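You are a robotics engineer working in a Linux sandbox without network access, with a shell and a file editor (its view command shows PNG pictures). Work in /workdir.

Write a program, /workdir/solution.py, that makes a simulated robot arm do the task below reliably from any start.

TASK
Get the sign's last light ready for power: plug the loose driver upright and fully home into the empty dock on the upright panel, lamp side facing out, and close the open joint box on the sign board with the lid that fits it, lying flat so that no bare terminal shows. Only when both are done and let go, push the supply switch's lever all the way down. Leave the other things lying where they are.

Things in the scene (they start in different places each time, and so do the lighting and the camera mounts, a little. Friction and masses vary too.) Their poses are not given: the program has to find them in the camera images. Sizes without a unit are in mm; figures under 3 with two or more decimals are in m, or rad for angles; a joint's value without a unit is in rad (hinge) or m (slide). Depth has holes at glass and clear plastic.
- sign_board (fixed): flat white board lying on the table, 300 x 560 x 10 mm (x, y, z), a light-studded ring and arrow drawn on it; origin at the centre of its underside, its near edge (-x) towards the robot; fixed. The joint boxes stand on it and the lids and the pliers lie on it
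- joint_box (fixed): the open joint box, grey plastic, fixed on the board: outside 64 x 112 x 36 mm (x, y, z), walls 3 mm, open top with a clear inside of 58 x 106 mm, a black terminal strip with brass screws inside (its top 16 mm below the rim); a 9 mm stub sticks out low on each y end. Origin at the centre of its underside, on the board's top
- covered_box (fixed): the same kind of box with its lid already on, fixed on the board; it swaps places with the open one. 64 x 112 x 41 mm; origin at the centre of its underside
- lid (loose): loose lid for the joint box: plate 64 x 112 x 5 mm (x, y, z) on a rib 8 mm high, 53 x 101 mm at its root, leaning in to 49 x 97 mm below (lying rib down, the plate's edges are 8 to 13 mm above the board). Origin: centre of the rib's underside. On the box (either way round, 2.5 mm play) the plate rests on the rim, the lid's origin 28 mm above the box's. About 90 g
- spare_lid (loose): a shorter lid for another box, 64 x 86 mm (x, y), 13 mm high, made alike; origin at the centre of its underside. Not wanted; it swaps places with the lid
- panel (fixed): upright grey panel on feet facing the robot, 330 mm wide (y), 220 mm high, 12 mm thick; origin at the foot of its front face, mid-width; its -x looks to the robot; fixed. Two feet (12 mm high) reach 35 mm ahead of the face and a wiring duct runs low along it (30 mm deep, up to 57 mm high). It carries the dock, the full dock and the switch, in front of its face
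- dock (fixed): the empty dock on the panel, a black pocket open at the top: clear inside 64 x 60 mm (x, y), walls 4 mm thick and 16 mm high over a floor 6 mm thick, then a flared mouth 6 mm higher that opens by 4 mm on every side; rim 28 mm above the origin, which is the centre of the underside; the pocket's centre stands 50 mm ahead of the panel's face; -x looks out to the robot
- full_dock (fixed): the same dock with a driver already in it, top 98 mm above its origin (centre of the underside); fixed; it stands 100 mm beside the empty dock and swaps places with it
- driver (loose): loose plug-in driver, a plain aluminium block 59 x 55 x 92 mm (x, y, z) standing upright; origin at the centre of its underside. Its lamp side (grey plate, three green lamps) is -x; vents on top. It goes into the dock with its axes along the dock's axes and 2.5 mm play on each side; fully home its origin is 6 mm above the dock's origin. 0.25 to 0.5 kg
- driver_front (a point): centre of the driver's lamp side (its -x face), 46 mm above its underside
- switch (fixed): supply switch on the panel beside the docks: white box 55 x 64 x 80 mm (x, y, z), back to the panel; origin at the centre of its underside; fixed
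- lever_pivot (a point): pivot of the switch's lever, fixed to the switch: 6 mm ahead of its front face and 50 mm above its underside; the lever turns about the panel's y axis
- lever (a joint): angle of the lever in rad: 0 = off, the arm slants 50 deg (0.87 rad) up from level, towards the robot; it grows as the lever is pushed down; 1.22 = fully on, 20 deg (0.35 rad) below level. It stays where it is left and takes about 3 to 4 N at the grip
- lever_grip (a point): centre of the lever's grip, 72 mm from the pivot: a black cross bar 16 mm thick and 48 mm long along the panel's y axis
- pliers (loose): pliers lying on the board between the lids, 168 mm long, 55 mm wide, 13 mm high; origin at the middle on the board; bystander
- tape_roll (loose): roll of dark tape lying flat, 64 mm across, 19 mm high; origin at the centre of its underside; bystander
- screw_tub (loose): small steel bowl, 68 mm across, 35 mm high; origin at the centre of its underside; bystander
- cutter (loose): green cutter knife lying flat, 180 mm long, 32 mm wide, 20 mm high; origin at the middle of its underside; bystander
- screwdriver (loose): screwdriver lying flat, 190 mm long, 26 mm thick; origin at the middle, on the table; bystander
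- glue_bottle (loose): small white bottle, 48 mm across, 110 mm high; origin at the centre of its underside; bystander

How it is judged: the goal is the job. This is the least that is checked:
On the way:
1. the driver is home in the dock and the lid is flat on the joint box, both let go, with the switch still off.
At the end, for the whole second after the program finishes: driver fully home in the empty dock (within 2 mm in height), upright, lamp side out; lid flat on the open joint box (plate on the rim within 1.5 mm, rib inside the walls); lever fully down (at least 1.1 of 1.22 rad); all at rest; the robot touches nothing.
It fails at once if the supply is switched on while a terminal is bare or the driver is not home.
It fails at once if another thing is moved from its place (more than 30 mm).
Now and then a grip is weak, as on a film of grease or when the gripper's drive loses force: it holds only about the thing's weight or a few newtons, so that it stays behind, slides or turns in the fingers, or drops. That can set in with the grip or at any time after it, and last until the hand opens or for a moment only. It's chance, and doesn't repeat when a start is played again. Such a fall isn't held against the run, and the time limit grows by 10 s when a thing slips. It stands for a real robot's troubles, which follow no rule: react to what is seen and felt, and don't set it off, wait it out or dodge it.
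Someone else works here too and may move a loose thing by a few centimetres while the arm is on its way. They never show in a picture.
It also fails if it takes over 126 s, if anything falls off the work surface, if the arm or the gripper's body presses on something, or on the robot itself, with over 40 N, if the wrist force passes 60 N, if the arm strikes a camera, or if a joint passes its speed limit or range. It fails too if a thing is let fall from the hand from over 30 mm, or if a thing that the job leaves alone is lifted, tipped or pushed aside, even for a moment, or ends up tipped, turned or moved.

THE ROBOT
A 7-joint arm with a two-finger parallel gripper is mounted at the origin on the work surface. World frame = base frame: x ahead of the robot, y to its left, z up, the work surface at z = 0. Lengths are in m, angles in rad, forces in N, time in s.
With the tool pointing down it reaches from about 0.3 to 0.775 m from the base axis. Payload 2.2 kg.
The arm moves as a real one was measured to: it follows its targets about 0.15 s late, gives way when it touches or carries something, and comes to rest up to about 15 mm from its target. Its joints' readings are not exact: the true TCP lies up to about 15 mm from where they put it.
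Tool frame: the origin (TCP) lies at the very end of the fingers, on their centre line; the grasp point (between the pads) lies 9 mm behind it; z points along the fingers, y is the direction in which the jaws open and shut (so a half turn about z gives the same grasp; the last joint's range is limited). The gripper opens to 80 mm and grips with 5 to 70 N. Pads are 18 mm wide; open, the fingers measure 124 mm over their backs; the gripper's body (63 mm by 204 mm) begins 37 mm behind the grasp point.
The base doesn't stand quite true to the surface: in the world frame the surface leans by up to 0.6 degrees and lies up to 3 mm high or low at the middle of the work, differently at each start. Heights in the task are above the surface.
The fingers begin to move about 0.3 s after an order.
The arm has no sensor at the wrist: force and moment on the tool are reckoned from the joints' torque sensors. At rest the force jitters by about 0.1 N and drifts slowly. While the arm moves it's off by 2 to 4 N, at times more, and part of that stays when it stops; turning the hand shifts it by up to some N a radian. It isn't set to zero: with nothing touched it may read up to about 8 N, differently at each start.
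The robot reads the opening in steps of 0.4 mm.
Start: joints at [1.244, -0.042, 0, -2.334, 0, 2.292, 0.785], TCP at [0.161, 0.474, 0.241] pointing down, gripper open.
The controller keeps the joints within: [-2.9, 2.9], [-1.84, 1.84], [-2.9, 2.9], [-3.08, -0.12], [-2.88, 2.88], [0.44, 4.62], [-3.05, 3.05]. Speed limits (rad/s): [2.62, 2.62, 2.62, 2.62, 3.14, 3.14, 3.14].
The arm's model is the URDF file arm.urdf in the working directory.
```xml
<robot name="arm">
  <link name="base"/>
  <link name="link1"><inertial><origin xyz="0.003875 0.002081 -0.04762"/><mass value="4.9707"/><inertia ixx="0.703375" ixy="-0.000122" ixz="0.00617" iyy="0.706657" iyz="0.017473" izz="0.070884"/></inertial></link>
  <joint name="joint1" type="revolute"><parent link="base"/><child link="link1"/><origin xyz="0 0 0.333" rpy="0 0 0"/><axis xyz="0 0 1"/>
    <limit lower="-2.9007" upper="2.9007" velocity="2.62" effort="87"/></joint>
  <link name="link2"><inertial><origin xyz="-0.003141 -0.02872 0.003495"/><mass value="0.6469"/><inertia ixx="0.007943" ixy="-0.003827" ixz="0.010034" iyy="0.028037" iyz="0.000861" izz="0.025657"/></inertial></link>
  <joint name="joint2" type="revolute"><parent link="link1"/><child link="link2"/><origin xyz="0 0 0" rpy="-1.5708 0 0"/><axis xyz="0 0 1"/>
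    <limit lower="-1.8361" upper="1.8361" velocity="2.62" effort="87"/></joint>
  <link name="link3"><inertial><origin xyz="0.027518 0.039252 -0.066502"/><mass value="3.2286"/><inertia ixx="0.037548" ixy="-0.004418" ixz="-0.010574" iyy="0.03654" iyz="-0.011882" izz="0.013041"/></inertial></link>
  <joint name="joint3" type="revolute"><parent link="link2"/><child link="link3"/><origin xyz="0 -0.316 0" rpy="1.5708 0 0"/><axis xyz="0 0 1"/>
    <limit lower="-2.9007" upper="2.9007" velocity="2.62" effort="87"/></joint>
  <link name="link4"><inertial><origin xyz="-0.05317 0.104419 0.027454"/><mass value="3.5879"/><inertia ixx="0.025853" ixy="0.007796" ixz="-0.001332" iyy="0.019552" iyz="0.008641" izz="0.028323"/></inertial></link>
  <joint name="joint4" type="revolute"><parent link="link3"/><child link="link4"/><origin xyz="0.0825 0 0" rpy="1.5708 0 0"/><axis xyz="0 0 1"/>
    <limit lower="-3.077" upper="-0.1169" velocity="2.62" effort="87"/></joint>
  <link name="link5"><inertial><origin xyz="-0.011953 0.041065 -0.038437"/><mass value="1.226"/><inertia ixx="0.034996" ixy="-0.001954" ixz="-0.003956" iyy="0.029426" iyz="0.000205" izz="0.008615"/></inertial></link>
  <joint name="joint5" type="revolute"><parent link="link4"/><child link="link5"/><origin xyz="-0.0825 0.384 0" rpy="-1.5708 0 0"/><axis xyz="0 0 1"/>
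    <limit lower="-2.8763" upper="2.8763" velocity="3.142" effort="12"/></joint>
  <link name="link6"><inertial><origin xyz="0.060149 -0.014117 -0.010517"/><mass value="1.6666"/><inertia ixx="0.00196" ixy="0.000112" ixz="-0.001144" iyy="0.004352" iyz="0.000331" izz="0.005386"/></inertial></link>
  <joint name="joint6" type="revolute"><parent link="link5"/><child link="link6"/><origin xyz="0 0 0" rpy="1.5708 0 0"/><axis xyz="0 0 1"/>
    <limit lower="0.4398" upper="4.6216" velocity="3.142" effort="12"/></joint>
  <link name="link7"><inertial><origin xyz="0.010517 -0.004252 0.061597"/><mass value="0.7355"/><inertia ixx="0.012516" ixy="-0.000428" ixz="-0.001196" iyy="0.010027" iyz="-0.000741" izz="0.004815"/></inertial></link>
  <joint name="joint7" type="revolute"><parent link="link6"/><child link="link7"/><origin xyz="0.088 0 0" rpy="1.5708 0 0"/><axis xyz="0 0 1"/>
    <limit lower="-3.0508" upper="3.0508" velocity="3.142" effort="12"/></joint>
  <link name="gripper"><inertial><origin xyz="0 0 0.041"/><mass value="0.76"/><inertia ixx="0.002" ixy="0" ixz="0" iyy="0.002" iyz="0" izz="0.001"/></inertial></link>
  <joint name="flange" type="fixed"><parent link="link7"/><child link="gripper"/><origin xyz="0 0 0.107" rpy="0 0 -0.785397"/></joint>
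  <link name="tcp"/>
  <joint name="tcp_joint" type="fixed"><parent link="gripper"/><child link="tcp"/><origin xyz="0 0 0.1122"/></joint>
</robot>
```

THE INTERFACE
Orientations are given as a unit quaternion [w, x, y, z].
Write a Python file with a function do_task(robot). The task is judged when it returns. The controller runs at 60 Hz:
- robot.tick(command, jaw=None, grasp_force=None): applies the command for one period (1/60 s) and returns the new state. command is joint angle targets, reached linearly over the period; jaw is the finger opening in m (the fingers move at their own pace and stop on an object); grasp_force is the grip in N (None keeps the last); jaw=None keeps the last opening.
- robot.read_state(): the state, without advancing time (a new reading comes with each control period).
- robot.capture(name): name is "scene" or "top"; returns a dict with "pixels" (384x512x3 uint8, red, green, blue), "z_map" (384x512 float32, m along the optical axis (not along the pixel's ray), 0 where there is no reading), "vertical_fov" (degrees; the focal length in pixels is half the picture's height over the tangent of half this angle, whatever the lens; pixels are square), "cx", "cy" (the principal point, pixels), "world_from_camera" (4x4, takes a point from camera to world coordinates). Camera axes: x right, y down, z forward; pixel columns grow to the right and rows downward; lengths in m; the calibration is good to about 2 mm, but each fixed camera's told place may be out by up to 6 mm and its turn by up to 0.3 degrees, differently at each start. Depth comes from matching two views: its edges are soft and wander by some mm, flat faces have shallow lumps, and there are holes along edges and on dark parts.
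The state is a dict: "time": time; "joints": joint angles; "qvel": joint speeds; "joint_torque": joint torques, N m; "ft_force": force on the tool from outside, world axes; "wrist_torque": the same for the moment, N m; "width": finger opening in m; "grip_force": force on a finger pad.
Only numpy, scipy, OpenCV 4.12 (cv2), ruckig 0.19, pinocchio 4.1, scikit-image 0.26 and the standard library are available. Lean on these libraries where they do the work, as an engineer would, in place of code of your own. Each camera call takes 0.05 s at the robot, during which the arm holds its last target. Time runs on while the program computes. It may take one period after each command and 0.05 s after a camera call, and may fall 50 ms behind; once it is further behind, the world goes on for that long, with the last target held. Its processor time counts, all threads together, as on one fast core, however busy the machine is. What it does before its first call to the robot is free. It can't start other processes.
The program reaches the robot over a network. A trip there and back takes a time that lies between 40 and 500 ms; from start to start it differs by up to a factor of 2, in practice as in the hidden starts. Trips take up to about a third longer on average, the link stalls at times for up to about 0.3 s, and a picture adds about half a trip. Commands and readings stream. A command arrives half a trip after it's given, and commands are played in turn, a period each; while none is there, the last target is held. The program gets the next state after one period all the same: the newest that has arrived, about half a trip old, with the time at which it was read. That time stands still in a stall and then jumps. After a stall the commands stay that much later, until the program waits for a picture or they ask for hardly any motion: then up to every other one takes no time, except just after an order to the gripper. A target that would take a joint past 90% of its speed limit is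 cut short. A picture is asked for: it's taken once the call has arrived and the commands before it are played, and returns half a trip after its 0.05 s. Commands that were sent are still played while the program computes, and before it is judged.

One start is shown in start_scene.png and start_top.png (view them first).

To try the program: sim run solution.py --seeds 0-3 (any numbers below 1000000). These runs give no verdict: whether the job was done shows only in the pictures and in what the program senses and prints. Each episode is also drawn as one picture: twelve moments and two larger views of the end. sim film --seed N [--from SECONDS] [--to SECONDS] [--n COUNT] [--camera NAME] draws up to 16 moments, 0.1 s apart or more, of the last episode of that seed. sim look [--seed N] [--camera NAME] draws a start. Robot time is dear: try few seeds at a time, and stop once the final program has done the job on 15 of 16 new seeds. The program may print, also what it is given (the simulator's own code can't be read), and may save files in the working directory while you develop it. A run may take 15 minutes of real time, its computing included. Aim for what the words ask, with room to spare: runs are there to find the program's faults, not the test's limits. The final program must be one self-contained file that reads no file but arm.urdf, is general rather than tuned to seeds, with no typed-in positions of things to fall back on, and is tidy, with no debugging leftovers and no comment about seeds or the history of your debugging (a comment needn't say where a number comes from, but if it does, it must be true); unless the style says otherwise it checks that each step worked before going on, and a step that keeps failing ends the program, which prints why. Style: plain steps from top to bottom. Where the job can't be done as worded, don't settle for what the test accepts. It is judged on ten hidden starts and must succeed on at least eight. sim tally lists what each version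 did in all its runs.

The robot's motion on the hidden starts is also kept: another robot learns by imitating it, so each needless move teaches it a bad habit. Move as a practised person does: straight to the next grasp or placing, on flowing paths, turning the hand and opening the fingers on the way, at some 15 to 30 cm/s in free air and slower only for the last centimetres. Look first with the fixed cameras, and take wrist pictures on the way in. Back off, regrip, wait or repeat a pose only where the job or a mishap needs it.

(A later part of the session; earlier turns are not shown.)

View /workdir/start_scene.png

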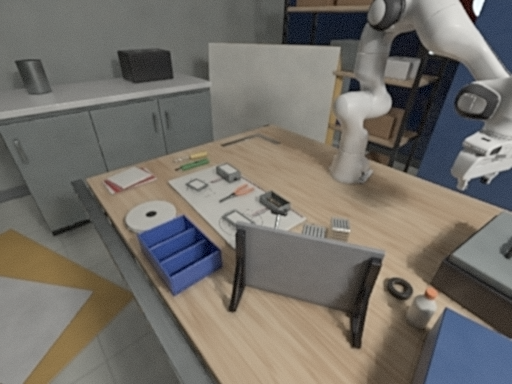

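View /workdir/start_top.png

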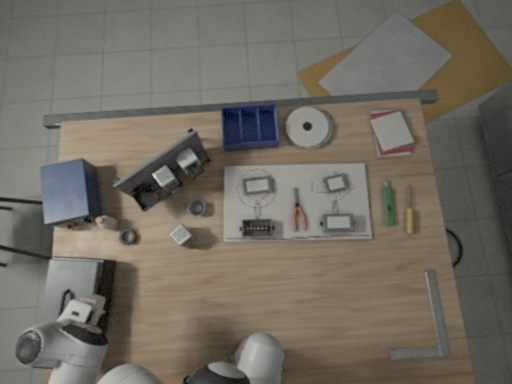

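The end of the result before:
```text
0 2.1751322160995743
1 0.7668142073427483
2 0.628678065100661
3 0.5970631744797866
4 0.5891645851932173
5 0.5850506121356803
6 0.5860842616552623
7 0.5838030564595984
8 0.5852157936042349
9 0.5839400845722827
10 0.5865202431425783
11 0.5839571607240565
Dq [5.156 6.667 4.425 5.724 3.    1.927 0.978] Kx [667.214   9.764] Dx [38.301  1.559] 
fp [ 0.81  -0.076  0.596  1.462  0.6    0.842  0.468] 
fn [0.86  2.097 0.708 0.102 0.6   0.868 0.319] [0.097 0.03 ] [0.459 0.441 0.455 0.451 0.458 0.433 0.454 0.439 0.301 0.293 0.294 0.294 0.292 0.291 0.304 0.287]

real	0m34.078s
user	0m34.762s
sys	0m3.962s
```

```bash
cd /workdir; cat > dev/per0.py <<'E'
import numpy as np, cv2
from scipy import ndimage as ni
from scipy.optimize import least_squares
from scipy.special import ndtr
from scipy.spatial.transform import Rotation
def pose(p,rot=(0,0,0)):
    T=np.eye(4);T[:3,3]=p;T[:3,:3]=cv2.Rodrigues(np.array(rot,float))[0];return T
def app(T,P): return P@T[:3,:3].T+T[:3,3]
class View:
    def __init__(s,c,fix=np.eye(4)):
        s.rgb=c['pixels'].astype(np.float32);s.z=c['z_map'];H,W=s.z.shape;s.f=H/2/np.tan(np.radians(c['vertical_fov'])/2);s.c=np.array([c['cx'],c['cy']])
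        s.T=fix@c['world_from_camera'];s.Ti=np.linalg.inv(s.T)
        v,u=np.mgrid[:H,:W];z=np.where(s.z>0,s.z,np.nan)
        s.P=app(s.T,np.stack([(u-s.c[0])/s.f*z,(v-s.c[1])/s.f*z,z],-1)).astype(np.float32)
    def proj(s,P):
        Q=app(s.Ti,P);return Q[...,:2]/Q[...,2:]*s.f+s.c
    def sample(s,img,P,mode=cv2.INTER_LINEAR):
        return cv2.remap(img,s.proj(P).astype(np.float32),None,mode,borderValue=np.nan)
def level(c):
    P=View(c).P[::2,::2].reshape(-1,3);P=P[(abs(P[:,2])<.03)&(np.hypot(P[:,0],P[:,1])<.9)]
    A=np.c_[P[:,:2],np.ones(len(P))];w=np.array([0,0,np.median(P[:,2])])
    for s in (.008,.005,.003,.003,.003,.003,.003,.003):
        k=np.exp(-.5*((P[:,2]-A@w)/s)**2);w=np.linalg.solve(A.T@(k[:,None]*A),A.T@(k*P[:,2]))
    return pose([0,0,0],[-w[1],w[0],0])@pose([0,0,-w[2]])
G=.003
gx,gy=np.meshgrid(np.arange(.25,.85,G),np.arange(-.55,.6,G),indexing='ij')
def evid(v,h,tol):
    z=v.sample(np.ascontiguousarray(v.P[...,2]),np.dstack([gx,gy,0*gx+h]))
    return (abs(z-h)<tol).astype(np.float32)-(z<h-tol)
def search(E,size,yaws):
    r=np.hypot(*size)/2+.015;n=int(r/G);a,b=np.mgrid[-n:n+1,-n:n+1]*G;best=(-9,)
    for y in yaws:
        d=np.maximum(abs(a*np.cos(y)+b*np.sin(y))-size[0]/2,abs(b*np.cos(y)-a*np.sin(y))-size[1]/2)
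        K=(np.clip(-d/G,-1,1)*(d<.012)).astype(np.float32);S=cv2.filter2D(E,-1,K/abs(K).sum(),borderType=cv2.BORDER_CONSTANT)
        i=np.unravel_index(S.argmax(),S.shape)
        if S[i]>best[0]:best=(S[i],gx[i],gy[i],y)
    return np.array(best)
def rect(v,T,z,hx,hy,res=.0005):
    a,b=np.meshgrid(np.arange(hx,-hx,-res),np.arange(hy,-hy,-res),indexing='ij')
    return v.sample(v.rgb,app(T,np.dstack([a,b,0*a+z])),cv2.INTER_CUBIC)
E
cat > dev/t1.py <<'E'
import sys,pickle,time;sys.path.insert(0,'dev');from per0 import *
np.set_printoptions(precision=3,suppress=True,linewidth=150)
ims={}
for s in range(16):
    d=pickle.load(open(f'data/s{s}.pkl','rb'))
    for n in ('top','scene'):
        c=d[n][0];v=View(c,level(c));o=[]
        for nm,h,tol,size in (('lid',.023,.006,(.064,.112)),('cov',.051,.01,(.064,.112)),('drv',.092,.012,(.059,.055)),('full',.188,.012,(.059,.055))):
            E=evid(v,h,tol)
            if nm in('lid','cov'):E[(gy>.1)|(gx>.68)]=-1
            if nm=='drv':E[(gx>.5)|(gy>.4)]=-1
            r=search(E,size,np.arange(-.6,1,.04));o.append(r)
            ims.setdefault((n,nm),[]).append(rect(v,pose([r[1],r[2],0],[0,0,r[3]]),h,.05,.07,.00055))
        print(s,n[0],*o)
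im=np.vstack([np.hstack(x[:7]+[np.mean(x,0)]) for x in ims.values()])
cv2.imwrite('pics/m.png',np.nan_to_num(im[...,::-1])*1.2)
E
time python dev/t1.py
```

View /workdir/pics/m.png

```text
0 t [ 0.763  0.589 -0.331  0.24 ] [ 0.84   0.466 -0.031 -0.04 ] [0.742 0.424 0.218 0.8  ] [0.711 0.619 0.29  0.4  ]
0 s [ 0.908  0.58  -0.331  0.12 ] [ 0.708  0.463 -0.028 -0.08 ] [0.728 0.424 0.23  0.56 ] [0.516 0.607 0.287 0.44 ]
1 t [ 0.874  0.589 -0.025 -0.2  ] [ 0.849  0.433 -0.016 -0.04 ] [0.744 0.418 0.218 0.28 ] [0.771 0.613 0.293 0.4  ]
1 s [ 0.738  0.619 -0.334  0.16 ] [ 0.651  0.442 -0.025  0.04 ] [0.742 0.43  0.218 0.32 ] [ 0.504  0.613  0.284 -0.56 ]
2 t [ 0.821  0.601 -0.346  0.16 ] [ 0.895  0.457 -0.031 -0.08 ] [0.735 0.436 0.242 0.24 ] [0.727 0.628 0.284 0.44 ]
2 s [ 0.724  0.598 -0.343  0.28 ] [ 0.686  0.454 -0.034 -0.08 ] [0.756 0.439 0.251 0.04 ] [0.496 0.616 0.287 0.   ]
3 t [ 0.817  0.598 -0.034 -0.08 ] [ 0.83   0.433 -0.043  0.04 ] [0.78  0.424 0.275 0.6  ] [0.787 0.616 0.281 0.4  ]
3 s [ 0.756  0.598 -0.328 -0.32 ] [ 0.755  0.442 -0.031  0.04 ] [0.739 0.436 0.284 0.6  ] [0.484 0.61  0.284 0.88 ]
4 t [ 0.714  0.607 -0.316  0.36 ] [ 0.836  0.46  -0.034 -0.04 ] [0.771 0.391 0.236 0.04 ] [0.727 0.613 0.281 0.4  ]
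4 s [ 0.918  0.613 -0.313  0.32 ] [ 0.655  0.472 -0.034 -0.04 ] [0.689 0.409 0.242 0.16 ] [0.529 0.604 0.284 0.   ]
5 t [ 0.881  0.613 -0.019 -0.16 ] [ 0.879  0.439 -0.316  0.04 ] [0.799 0.397 0.218 0.56 ] [0.718 0.616 0.272 0.52 ]
5 s [ 0.64   0.628 -0.31   0.2  ] [ 0.782  0.457 -0.304  0.   ] [0.712 0.418 0.227 0.2  ] [0.494 0.625 0.272 0.56 ]
6 t [ 0.815  0.61  -0.328 -0.28 ] [ 0.875  0.448 -0.343 -0.04 ] [0.78  0.391 0.281 0.64 ] [0.741 0.568 0.365 0.4  ]
6 s [ 0.888  0.625 -0.316 -0.32 ] [ 0.779  0.463 -0.322 -0.12 ] [0.689 0.409 0.29  0.56 ] [0.486 0.571 0.368 0.   ]
7 t [ 0.762  0.598 -0.328  0.32 ] [ 0.831  0.451 -0.022  0.04 ] [0.778 0.412 0.275 0.48 ] [0.754 0.613 0.275 0.36 ]
7 s [ 0.878  0.595 -0.325  0.24 ] [ 0.62   0.454 -0.01  -0.16 ] [0.785 0.424 0.293 0.52 ] [0.536 0.607 0.281 0.52 ]
8 t [ 0.844  0.592 -0.313 -0.12 ] [ 0.842  0.442 -0.325 -0.04 ] [0.789 0.436 0.194 0.36 ] [0.754 0.61  0.278 0.4  ]
8 s [ 0.856  0.601 -0.304 -0.04 ] [ 0.721  0.457 -0.313  0.04 ] [0.579 0.439 0.197 0.56 ] [0.426 0.61  0.152 0.12 ]
9 t [ 0.591  0.616 -0.043 -0.12 ] [ 0.84   0.457 -0.343 -0.04 ] [0.828 0.433 0.194 0.56 ] [0.729 0.634 0.287 0.48 ]
9 s [ 0.86   0.619 -0.31  -0.12 ] [ 0.742  0.457 -0.325  0.04 ] [0.672 0.436 0.203 0.6  ] [0.471 0.622 0.284 0.6  ]
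10 t [ 0.86   0.61  -0.331 -0.32 ] [ 0.827  0.46  -0.043 -0.04 ] [0.716 0.409 0.2   0.2  ] [0.693 0.613 0.278 0.44 ]
10 s [ 0.895  0.616 -0.322 -0.24 ] [ 0.658  0.472 -0.034  0.04 ] [0.692 0.421 0.212 0.28 ] [0.488 0.604 0.278 0.88 ]
11 t [ 0.746  0.574 -0.358  0.04 ] [ 0.925  0.433 -0.328 -0.08 ] [0.75  0.397 0.233 0.2  ] [0.7   0.556 0.356 0.36 ]
11 s [ 0.841  0.58  -0.358  0.04 ] [ 0.788  0.448 -0.322 -0.08 ] [0.665 0.415 0.239 0.48 ] [0.503 0.559 0.353 0.56 ]
12 t [ 0.799  0.583 -0.328 -0.16 ] [ 0.857  0.442 -0.022 -0.08 ] [0.754 0.397 0.275 0.36 ] [0.731 0.622 0.284 0.28 ]
12 s [ 0.917  0.586 -0.337 -0.08 ] [ 0.751  0.451 -0.016 -0.08 ] [0.708 0.406 0.284 0.76 ] [0.533 0.619 0.281 0.48 ]
13 t [ 0.793  0.61  -0.313 -0.04 ] [ 0.831  0.457 -0.016  0.04 ] [0.755 0.433 0.245 0.44 ] [0.788 0.634 0.272 0.48 ]
13 s [ 0.903  0.604 -0.307  0.04 ] [ 0.638  0.451 -0.007  0.24 ] [0.716 0.439 0.251 0.48 ] [0.41  0.625 0.269 0.64 ]
14 t [ 0.821  0.601 -0.013 -0.08 ] [ 0.894  0.454 -0.331  0.04 ] [0.676 0.397 0.284 0.2  ] [0.764 0.556 0.368 0.28 ]
14 s [ 0.629  0.625 -0.34  -0.04 ] [ 0.79   0.469 -0.313  0.12 ] [0.623 0.406 0.284 0.48 ] [0.49  0.562 0.371 0.44 ]
15 t [ 0.732  0.607 -0.358 -0.08 ] [ 0.844  0.442 -0.31   0.04 ] [0.777 0.43  0.197 0.2  ] [0.766 0.616 0.287 0.44 ]
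15 s [ 0.891  0.604 -0.358 -0.2  ] [ 0.772  0.448 -0.304  0.   ] [0.672 0.439 0.2   0.   ] [0.502 0.613 0.278 0.32 ]
[ WARN:0@110.691] global loadsave.cpp:1063 imwrite_ Unsupported depth image for selected encoder is fallbacked to CV_8U.

real	1m51.445s
user	1m43.000s
sys	0m8.339s
```

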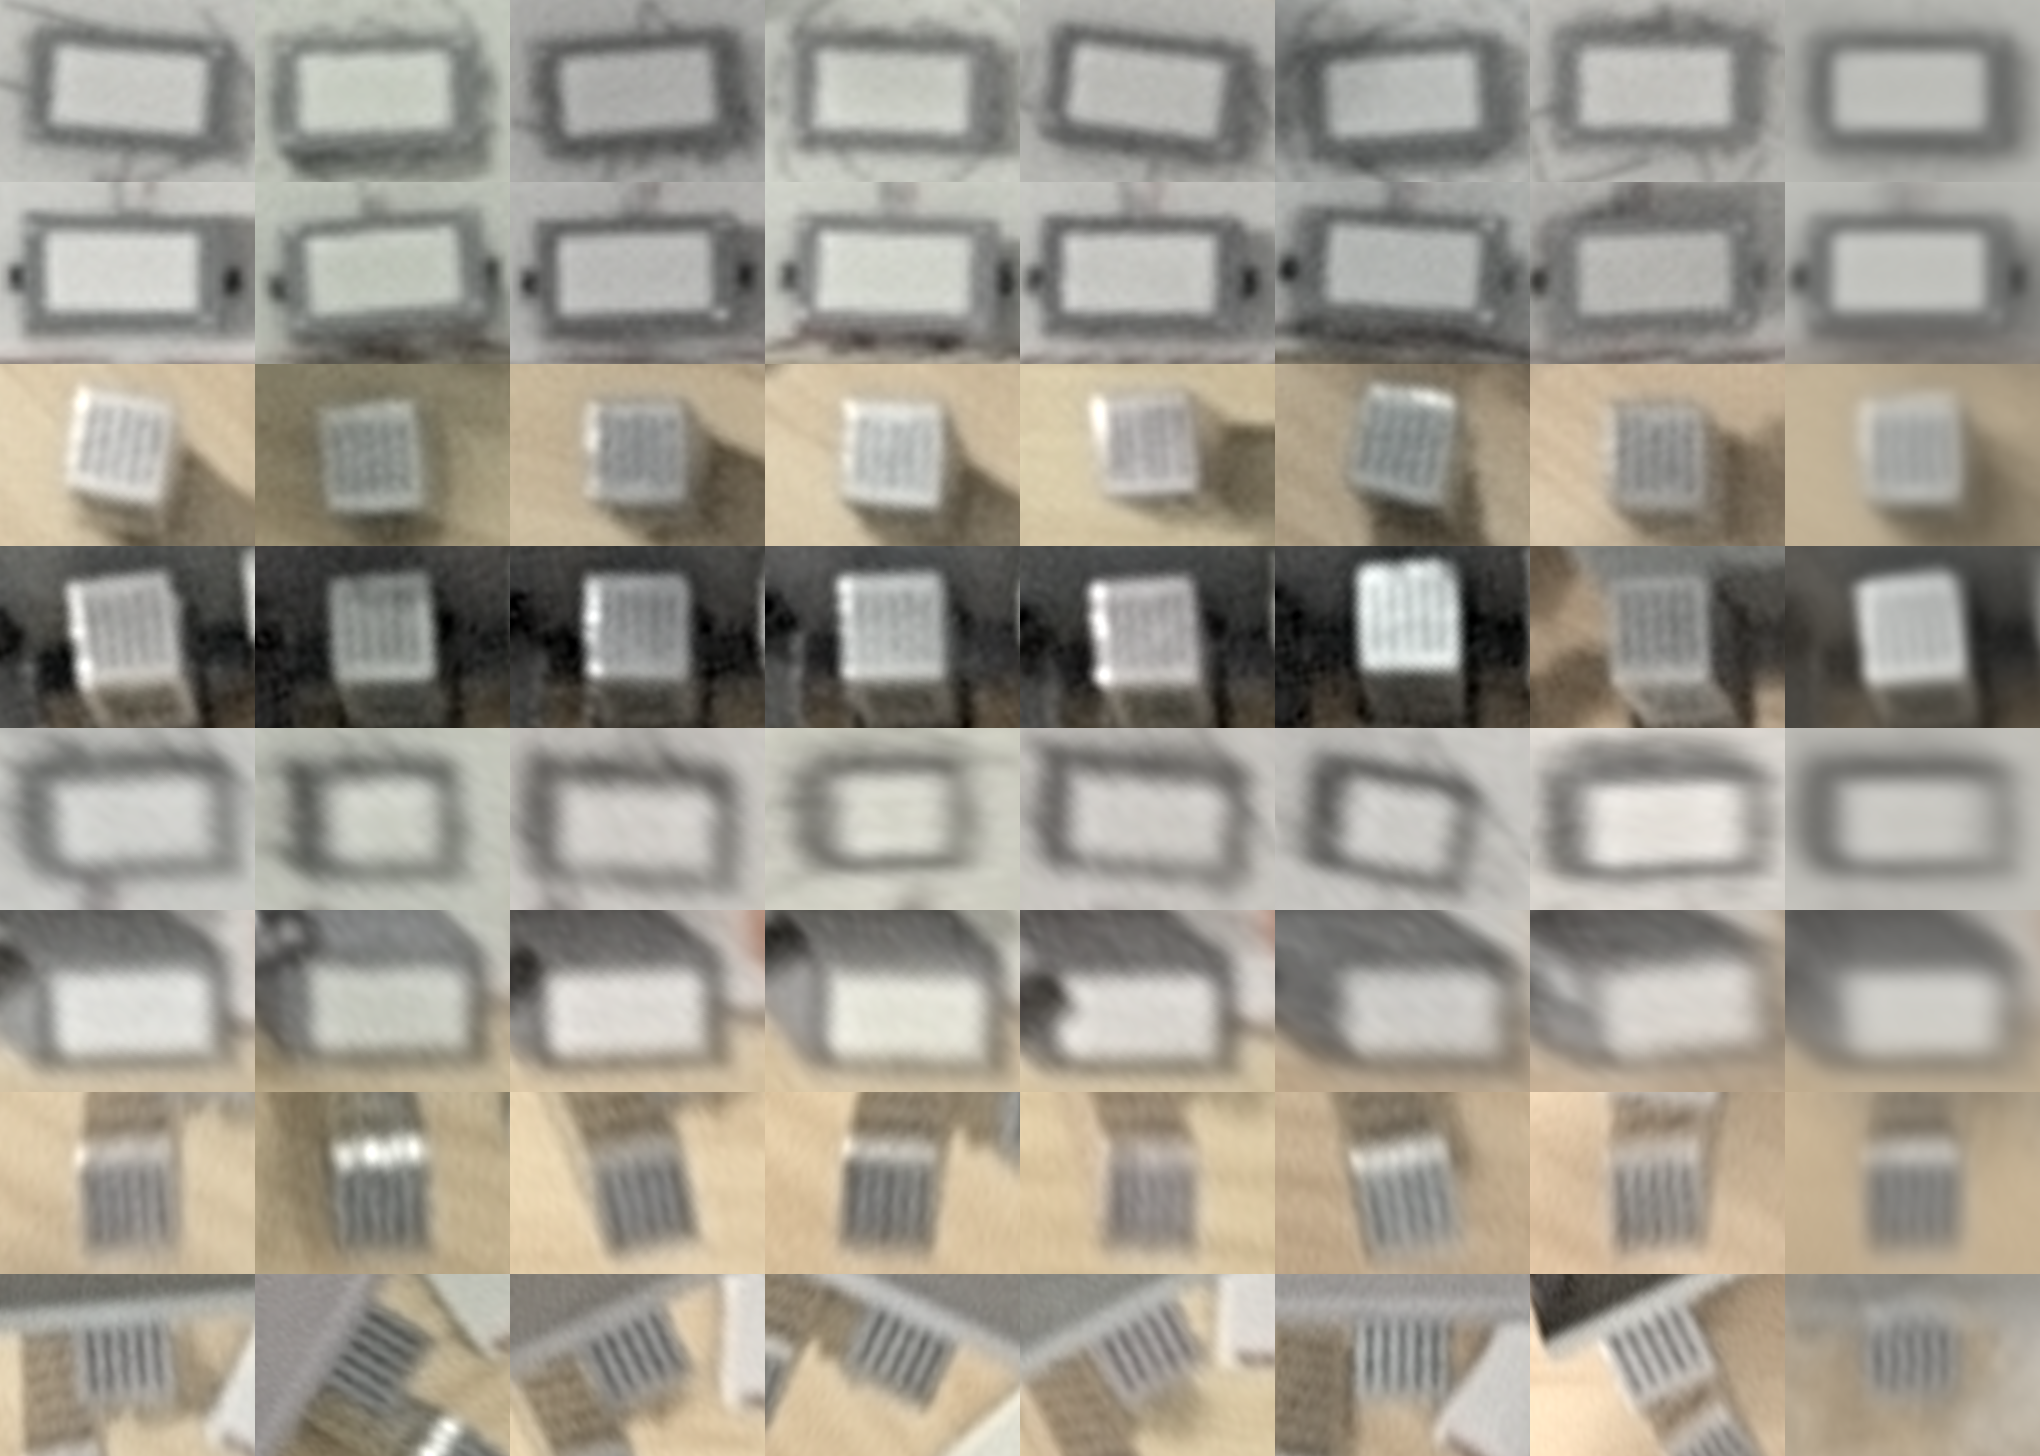

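```bash
cd /workdir; cat >> dev/per0.py <<'E'
def flat(x,y,z,sx,sy):
    return np.array([[x-sx/2,y-sy/2,z],[x+sx/2,y-sy/2,z],[x+sx/2,y+sy/2,z],[x-sx/2,y+sy/2,z]])
def sides(sx,sy,z0,z1,inward=False,x=0,y=0):
    lo,hi=flat(x,y,z0,sx,sy),flat(x,y,z1,sx,sy)
    return [np.array([lo[i-1],lo[i],hi[i],hi[i-1]])[::-1 if inward else 1] for i in range(4)]
def cover(uv,px,sig):
    e=np.roll(uv,-1,1)-uv;n=np.stack([e[...,1],-e[...,0]],-1)/(np.linalg.norm(e,axis=-1,keepdims=True)*sig+1e-9)
    d=(n.reshape(-1,2)@px.T).reshape(len(uv),4,-1)-(n*uv).sum(-1)[...,None]
    t=np.tanh(d.astype(np.float32)*.85)
    return (np.maximum(t[:,0]+t[:,2],0)*np.maximum(t[:,1]+t[:,3],0)/4).T
def fit(v,model,x0,scale,margin=2,sig=None,blur=0,top=None,show=None,hull=None,bg=True):
    sig=sig or 1.0
    Q=model(x0);nr=np.cross(Q[:,1]-Q[:,0],Q[:,2]-Q[:,1]);nr/=np.linalg.norm(nr,axis=1)[:,None];vd=v.T[:3,3]-Q.mean(1)
    vis=(nr*vd).sum(1)/np.linalg.norm(vd,axis=1)>.03
    m=np.zeros(v.z.shape,np.uint8);cv2.fillConvexPoly(m,cv2.convexHull(np.round(v.proj(Q[vis] if hull is None else hull).reshape(-1,2)*16).astype(np.int32)),1,shift=4)
    if margin>0:m=cv2.dilate(m,cv2.getStructuringElement(cv2.MORPH_ELLIPSE,(2*margin+1,)*2))
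    occ=cv2.dilate((v.P[...,2]>Q[...,2].max()+.015).astype(np.uint8),np.ones((5,5),np.uint8));m[occ>0]=0
    r,c=np.nonzero(m);px=np.c_[c,r].astype(float)
    if len(px)<30:return x0*np.nan,99
    Y=(cv2.GaussianBlur(v.rgb,(0,0),blur) if blur else v.rgb)[r,c];u=(px-px.mean(0))/20;B=np.c_[np.ones(len(u)),u]
    def res(d):
        x=x0+d*scale;A=np.c_[cover(v.proj(model(x)[vis]),px,np.hypot(sig,blur)),B]
        return (Y-A@np.linalg.solve(A.T@A+1e-3*np.eye(A.shape[1]),A.T@Y)).ravel()
    def jac(d):
        r0=res(d);return np.array([(res(d+e*.05)-r0)/.05 for e in np.eye(len(d))]).T
    o=least_squares(res,0*x0,jac,loss='soft_l1',f_scale=5,max_nfev=15,ftol=1e-4)
    if show is not None:
        a=np.zeros_like(v.rgb);b=a.copy();a[r,c]=Y;b[r,c]=Y-o.fun.reshape(-1,3);cc=tuple(np.round(px.mean(0)).astype(float))
        show.append(np.hstack([cv2.resize(cv2.getRectSubPix(i,(48,40),cc),None,fx=5,fy=5,interpolation=0) for i in (a,b)]))
    return x0+o.x*scale,np.sqrt(np.mean(o.fun**2))
def at(x,z=0): return pose([x[0],x[1],z],[0,0,x[2]])
def blobs(v,lo,hi):
    z=cv2.medianBlur(np.nan_to_num(v.P[...,2],nan=0.),3);m=((z>lo)&(z<hi)&(abs(v.P[...,1])<.6)&(v.P[...,0]>.25)&(v.P[...,0]<.85)).astype(np.uint8)
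    n,l=cv2.connectedComponents(cv2.morphologyEx(m,cv2.MORPH_OPEN,np.ones((5,5),np.uint8)))
    for i in range(1,n):
        P=v.P[l==i];P=P[~np.isnan(P[:,0])];c,s,a=cv2.minAreaRect(P[:,:2]*1000);a=np.radians(a)
        if s[0]>s[1]:s=s[::-1];a+=np.pi/2
        yield np.array([c[0]/1000,c[1]/1000,(a+np.pi/2)%np.pi-np.pi/2]),np.array(s)/1000,np.median(P[:,2])
E
cat > dev/t2.py <<'E'
import sys,pickle,time;sys.path.insert(0,'dev');from per0 import *
np.set_printoptions(precision=4,suppress=True,linewidth=170)
show=[];O={}
def lidm(z,ly=.112):
    return lambda x:app(at(x),np.array([flat(0,0,z,.064,ly),flat(x[5],x[6],z,x[3],x[4])]+sides(.064,ly,.01 if z>.04 else .018,z)))
def drvm(z):
    return lambda x:app(at(x),np.array([flat(0,0,z,.059,.055),flat(0,0,z,.052,.048)]+[flat(0,k*x[3],z,x[4],.004) for k in range(-2,3)]+sides(.059,.055,z-.03,z)))
for s in range(16):
    d=pickle.load(open(f'data/s{s}.pkl','rb'));c=d['top'][0];v=View(c,level(c));c=d['scene'][0];w=View(c,level(c))
    for nm,lo,hi,size in (('lid',.017,.03,(.064,.112)),('cov',.04,.06,(.064,.112)),('drv',.08,.1,(.05,.05)),('full',.178,.198,(.05,.05))):
        B=[b for b in blobs(v,lo,hi) if (b[0][1]<.1 if nm in('lid','cov') else (b[0][0]>.5)==(nm=='full') and b[0][1]<.38)]
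        x,sz,h=min(B,key=lambda b:abs(b[1]-size).sum());t0=time.time()
        if nm in('lid','cov'):
            z=.023 if nm=='lid' else .051
            x0=np.r_[x,.044,.084,0,0];sc=np.r_[.001,.001,.02,.001,.001,.001,.001]
            x1,e=fit(v,lidm(z),x0,sc*[1,1,1,1e-3,1e-3,1e-3,1e-3],blur=1.5);x1[3:]=x0[3:];x1,e=fit(v,lidm(z),x1,sc,show=show if s<4 else None)
        else:
            z=.092 if nm=='drv' else .188;x[2]=(x[2]+.4)%(np.pi/2)-.4
            x0=np.r_[x,.009,.044];sc=np.r_[.001,.001,.02,.0003,.001];m=drvm(z)
            x1,e=fit(v,lambda x:m(np.r_[x,x0[3:]])[[0,7,8,9,10]],x,sc[:3],blur=1,margin=3);x1,e=fit(v,m,np.r_[x1,x0[3:]],sc,show=show if s<4 else None)
        print(s,nm,x,sz,round(h,4),x1,round(e,1),round(time.time()-t0,2));O.setdefault(nm,[]).append(x1)
for k in O:print(k,np.median(O[k],0),np.std(O[k],0))
pickle.dump(O,open('data/O.pkl','wb'))
cv2.imwrite('pics/m.png',np.vstack([np.hstack(show[i:i+4]) for i in range(0,16,4)])[...,::-1].clip(0,255).astype(np.uint8))
E
export OMP_NUM_THREADS=1 OPENBLAS_NUM_THREADS=1; time python dev/t2.py
```

View /workdir/pics/m.png

```text
0 lid [ 0.7943 -0.5657 -1.5448] [0.0672 0.1101] 0.0216 [ 0.7858 -0.5617 -1.3275  0.0333  0.137  -0.0132  0.0103] 5.8 0.18
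0 cov [ 0.465  -0.029  -0.0313] [0.0568 0.1078] 0.0508 [ 0.4633 -0.0378 -0.0468  0.0448  0.0846  0.0032  0.0098] 12.6 0.13
0 drv [0.4248 0.2209 0.7495] [0.0472 0.0508] 0.0897 [0.427  0.212  0.3904 0.0121 0.0343] 14.5 0.1
0 full [0.6239 0.2891 0.037 ] [0.0422 0.0632] 0.1849 [0.6217 0.2936 0.534  0.012  0.0608] 12.9 0.09
1 lid [ 0.5879 -0.0287 -0.2752] [0.0645 0.1078] 0.022 [ 0.5839 -0.0238 -0.1641  0.0433  0.0846  0.0044  0.0045] 8.6 0.11
1 cov [ 0.4326 -0.0157 -0.0395] [0.0603 0.1055] 0.0488 [ 0.4182 -0.0225  0.0456  0.0416  0.0857  0.0146  0.0053] 11.1 0.14
1 drv [0.4164 0.2189 0.1812] [0.0498 0.0543] 0.0907 [0.4145 0.2233 0.3521 0.0092 0.0409] 7.8 0.07
1 full [0.6182 0.2929 0.4168] [0.0513 0.0553] 0.186 [0.6182 0.2947 0.4708 0.0098 0.0665] 9.6 0.09
2 lid [ 0.5991 -0.347  -0.039 ] [0.0627 0.1043] 0.0222 [ 0.6011 -0.3493  0.2289  0.0436  0.085   0.0004  0.003 ] 6.1 0.09
2 cov [ 0.4568 -0.0315 -0.0961] [0.0581 0.1093] 0.0485 [ 0.4549 -0.0359 -0.0427  0.0442  0.0855  0.0013  0.0062] 11.8 0.1
2 drv [ 0.4351  0.24   -0.032 ] [0.045  0.0556] 0.0907 [ 0.4306  0.2254 -0.0527  0.0084  0.0453] 12.1 0.09
2 full [0.6312 0.2793 0.4256] [0.0439 0.0545] 0.1854 [0.6328 0.2876 0.46   0.0115 0.0502] 11.7 0.1
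3 lid [ 0.7896 -0.5692  1.5669] [0.061  0.1196] 0.0223 [ 0.7854 -0.5665  1.8225  0.0371  0.1124  0.0182 -0.0021] 6.6 0.15
3 cov [ 0.4346 -0.0437  0.0814] [0.0571 0.1096] 0.049 [ 0.4282 -0.0645 -0.0065  0.0448  0.0815  0.0039  0.0193] 12.0 0.13
3 drv [0.4247 0.2718 0.1573] [0.0514 0.0515] 0.0917 [0.4245 0.2737 0.5555 0.0096 0.0703] 13.3 0.09
3 full [0.6209 0.281  0.4628] [0.0444 0.0618] 0.1877 [0.6209 0.2841 0.4503 0.0104 0.0367] 10.6 0.06
4 lid [ 0.6096 -0.3153  0.2737] [0.0585 0.1084] 0.02 [ 0.6078 -0.3209  0.236   0.0436  0.085  -0.      0.0059] 6.6 0.13
4 cov [ 0.4592 -0.0325  0.0317] [0.0594 0.1066] 0.0481 [ 0.4583 -0.0339 -0.0495  0.0445  0.0854  0.0011  0.0042] 12.4 0.11
4 drv [0.3932 0.2325 0.0836] [0.0455 0.0487] 0.0902 [0.3849 0.2202 0.0914 0.0092 0.0274] 11.5 0.09
4 full [0.6147 0.2794 0.4533] [0.0436 0.0619] 0.1868 [0.6154 0.2837 0.4892 0.012  0.0573] 11.9 0.09
5 lid [ 0.614  -0.0187 -0.0969] [0.0656 0.1022] 0.0224 [ 0.608  -0.0245 -0.0889  0.0444  0.0837  0.002   0.0065] 9.0 0.11
5 cov [ 0.4413 -0.3189 -0.0238] [0.0636 0.1089] 0.0496 [ 0.437  -0.3129 -0.0343  0.0433  0.0841  0.0042 -0.0033] 11.4 0.16
5 drv [ 0.3996  0.2172 -0.152 ] [0.0472 0.0507] 0.091 [0.3937 0.2083 0.5242 0.0083 0.0349] 12.4 0.1
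5 full [0.622  0.2729 0.6653] [0.0435 0.0531] 0.1859 [0.6277 0.2751 0.5653 0.0088 0.0459] 11.5 0.05
6 lid [ 0.6126 -0.3298 -0.2569] [0.0561 0.1102] 0.0223 [ 0.6154 -0.3306 -0.2891  0.0444  0.0847 -0.0039  0.002 ] 6.4 0.09
6 cov [ 0.45   -0.3435 -0.0272] [0.0603 0.1047] 0.0493 [ 0.454  -0.343   0.005   0.0435  0.0841 -0.0057  0.0015] 9.3 0.13
6 drv [0.387  0.2791 0.587 ] [0.0501 0.0506] 0.0917 [0.3894 0.2627 0.6276 0.0091 0.0422] 9.9 0.12
6 full [0.5724 0.363  0.3074] [0.0413 0.0595] 0.1851 [0.5807 0.367  0.3774 0.0104 0.0742] 9.8 0.08
7 lid [ 0.5985 -0.3291  0.2688] [0.0572 0.1192] 0.0212 [ 0.5993 -0.3334  0.2656  0.0438  0.0849  0.0004  0.0044] 6.8 0.09
7 cov [ 0.452  -0.0203  0.0586] [0.0563 0.1085] 0.0488 [ 0.4482 -0.0235 -0.0241  0.0446  0.0855  0.0013  0.0061] 11.5 0.11
7 drv [0.4124 0.2757 0.4944] [0.0532 0.0536] 0.0891 [0.4128 0.2787 0.5573 0.0092 0.0778] 12.6 0.07
7 full [0.6153 0.2773 0.3622] [0.0491 0.052 ] 0.1866 [0.6174 0.2806 0.5358 0.0127 0.0601] 12.4 0.07
8 lid [ 0.5932 -0.3125 -0.1144] [0.0616 0.111 ] 0.0216 [ 0.5932 -0.3143 -0.1228  0.0432  0.0839  0.0003  0.0045] 6.5 0.1
8 cov [ 0.4424 -0.3269  0.0172] [0.0597 0.1095] 0.0494 [ 0.4405 -0.3375  0.0199  0.0435  0.0848  0.0011  0.0144] 9.3 0.12
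8 drv [0.4381 0.1909 0.0726] [0.0495 0.0557] 0.0913 [0.4355 0.1817 0.2373 0.0071 0.0426] 14.5 0.08
8 full [0.6105 0.2786 0.2621] [0.0476 0.0588] 0.186 [0.6121 0.2763 0.5228 0.0085 0.0415] 12.7 0.05
9 lid [ 0.7898 -0.5669  1.5665] [0.0652 0.1189] 0.0228 [ 0.7762 -0.5664  1.8111  0.0689  0.0636 -0.0055  0.0168] 8.7 0.11
9 cov [ 0.4558 -0.3408 -0.0414] [0.0584 0.1046] 0.0498 [ 0.4536 -0.3455  0.0134  0.043   0.0843  0.0051  0.0061] 10.7 0.1
9 drv [0.4358 0.1942 0.5428] [0.0466 0.0572] 0.09 [0.4293 0.1841 0.6793 0.0088 0.0343] 11.5 0.09
9 full [0.6377 0.2861 0.3898] [0.0425 0.0575] 0.1867 [0.6369 0.2883 0.5617 0.0087 0.0458] 11.2 0.05
10 lid [ 0.6109 -0.3316 -0.2523] [0.0757 0.109 ] 0.0223 [ 0.6098 -0.3327 -0.2466  0.0433  0.0844 -0.0007  0.0036] 6.3 0.12
10 cov [ 0.4607 -0.0418  0.0125] [0.0581 0.1062] 0.0514 [ 0.4581 -0.0509 -0.0422  0.044   0.0836  0.0022  0.0111] 9.3 0.13
10 drv [0.4077 0.1975 0.2236] [0.045  0.0549] 0.0895 [0.4018 0.1843 0.1794 0.0095 0.0398] 11.1 0.08
10 full [0.6258 0.28   0.0333] [0.0362 0.0437] 0.1861 [0.6133 0.2796 0.4736 0.0109 0.0399] 11.1 0.07
11 lid [ 0.5764 -0.3604 -0.0122] [0.0544 0.104 ] 0.0213 [ 0.573  -0.36    0.053   0.043   0.0843  0.0002  0.0044] 6.8 0.11
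11 cov [ 0.4321 -0.3305 -0.0446] [0.0649 0.1086] 0.0485 [ 0.4312 -0.3275 -0.0519  0.0434  0.0842  0.0008  0.002 ] 13.9 0.08
11 drv [0.3985 0.2332 0.3759] [0.0492 0.0555] 0.0918 [0.3924 0.2259 0.5447 0.0088 0.0412] 12.9 0.07
11 full [0.5608 0.3565 0.5478] [0.0456 0.0542] 0.1849 [0.5597 0.3583 0.5414 0.0089 0.0413] 15.6 0.06
12 lid [ 0.5819 -0.3297 -0.2725] [0.0621 0.1071] 0.0218 [ 0.5831 -0.3298 -0.0625  0.0434  0.0846  0.0016  0.0031] 8.4 0.1
12 cov [ 0.4447 -0.0194 -0.0737] [0.0608 0.1086] 0.0495 [ 0.4457 -0.0214 -0.0292  0.044   0.0842 -0.0014  0.0043] 12.6 0.12
12 drv [0.3967 0.2752 0.2978] [0.0489 0.0522] 0.0916 [0.4006 0.2772 0.5031 0.0096 0.0395] 11.2 0.09
12 full [0.6271 0.2863 0.5418] [0.0449 0.0581] 0.186 [0.6295 0.288  0.4882 0.0103 0.0431] 13.7 0.05
13 lid [ 0.7921 -0.5648  1.5706] [0.0703 0.1127] 0.0216 [ 0.7884 -0.5612  1.8305  0.032   0.1376  0.013  -0.0118] 4.9 0.12
13 cov [ 0.454  -0.0153  0.0674] [0.0596 0.1089] 0.0489 [ 0.4507 -0.0207 -0.0489  0.0434  0.0841  0.0056  0.007 ] 10.2 0.12
13 drv [0.4301 0.2422 0.0128] [0.0489 0.0531] 0.0904 [0.4321 0.2425 0.4302 0.0093 0.0399] 9.9 0.05
13 full [0.6361 0.2732 0.5948] [0.0441 0.058 ] 0.1871 [0.6358 0.2751 0.5687 0.0089 0.0422] 10.0 0.03
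14 lid [ 0.6031 -0.0143  0.0189] [0.0648 0.1013] 0.0226 [ 0.6002 -0.0161 -0.1479  0.0451  0.0846  0.0018  0.0079] 8.7 0.12
14 cov [ 0.4557 -0.3354  0.0291] [0.062  0.1086] 0.049 [ 0.4447 -0.3352  0.0204  0.0421  0.0844  0.0114  0.0036] 10.2 0.14
14 drv [0.3943 0.2807 0.0917] [0.0456 0.0472] 0.0902 [0.3956 0.2819 0.1909 0.0095 0.0421] 8.5 0.09
14 full [0.5601 0.3708 0.146 ] [0.0476 0.0552] 0.1854 [0.561  0.3719 0.4532 0.0092 0.0397] 16.3 0.06
15 lid [ 0.4717 -0.0119  0.0027] [0.0512 0.101 ] 0.0231 [ 0.4606 -0.021  -0.054   0.0393  0.0942 -0.0117 -0.0066] 14.0 0.11
15 cov [ 0.4441 -0.3145  0.0362] [0.0577 0.1077] 0.0496 [ 0.4418 -0.3113 -0.0243  0.0436  0.0841  0.0002  0.0009] 11.7 0.1
15 drv [0.4323 0.1916 0.2998] [0.0459 0.057 ] 0.0906 [0.4333 0.1972 0.2305 0.0094 0.0415] 10.0 0.05
15 full [0.6199 0.2828 0.5227] [0.0449 0.0581] 0.1863 [0.6233 0.2859 0.4708 0.0088 0.0416] 8.8 0.06
lid [ 0.6045 -0.3317 -0.0582  0.0433  0.0847  0.0003  0.0044] [0.0923 0.1932 0.8383 0.0077 0.0193 0.0074 0.0063]
cov [ 0.4469 -0.0577 -0.0268  0.0436  0.0842  0.0017  0.0057] [0.0119 0.1474 0.0298 0.0009 0.001  0.0046 0.0053]
drv [0.4136 0.2244 0.4103 0.0092 0.0411] [0.0175 0.0345 0.2044 0.001  0.0124]
full [0.6196 0.2867 0.4887 0.01   0.0444] [0.0235 0.0325 0.0508 0.0013 0.0108]

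real	0m10.452s
user	0m8.259s
sys	0m1.765s
```

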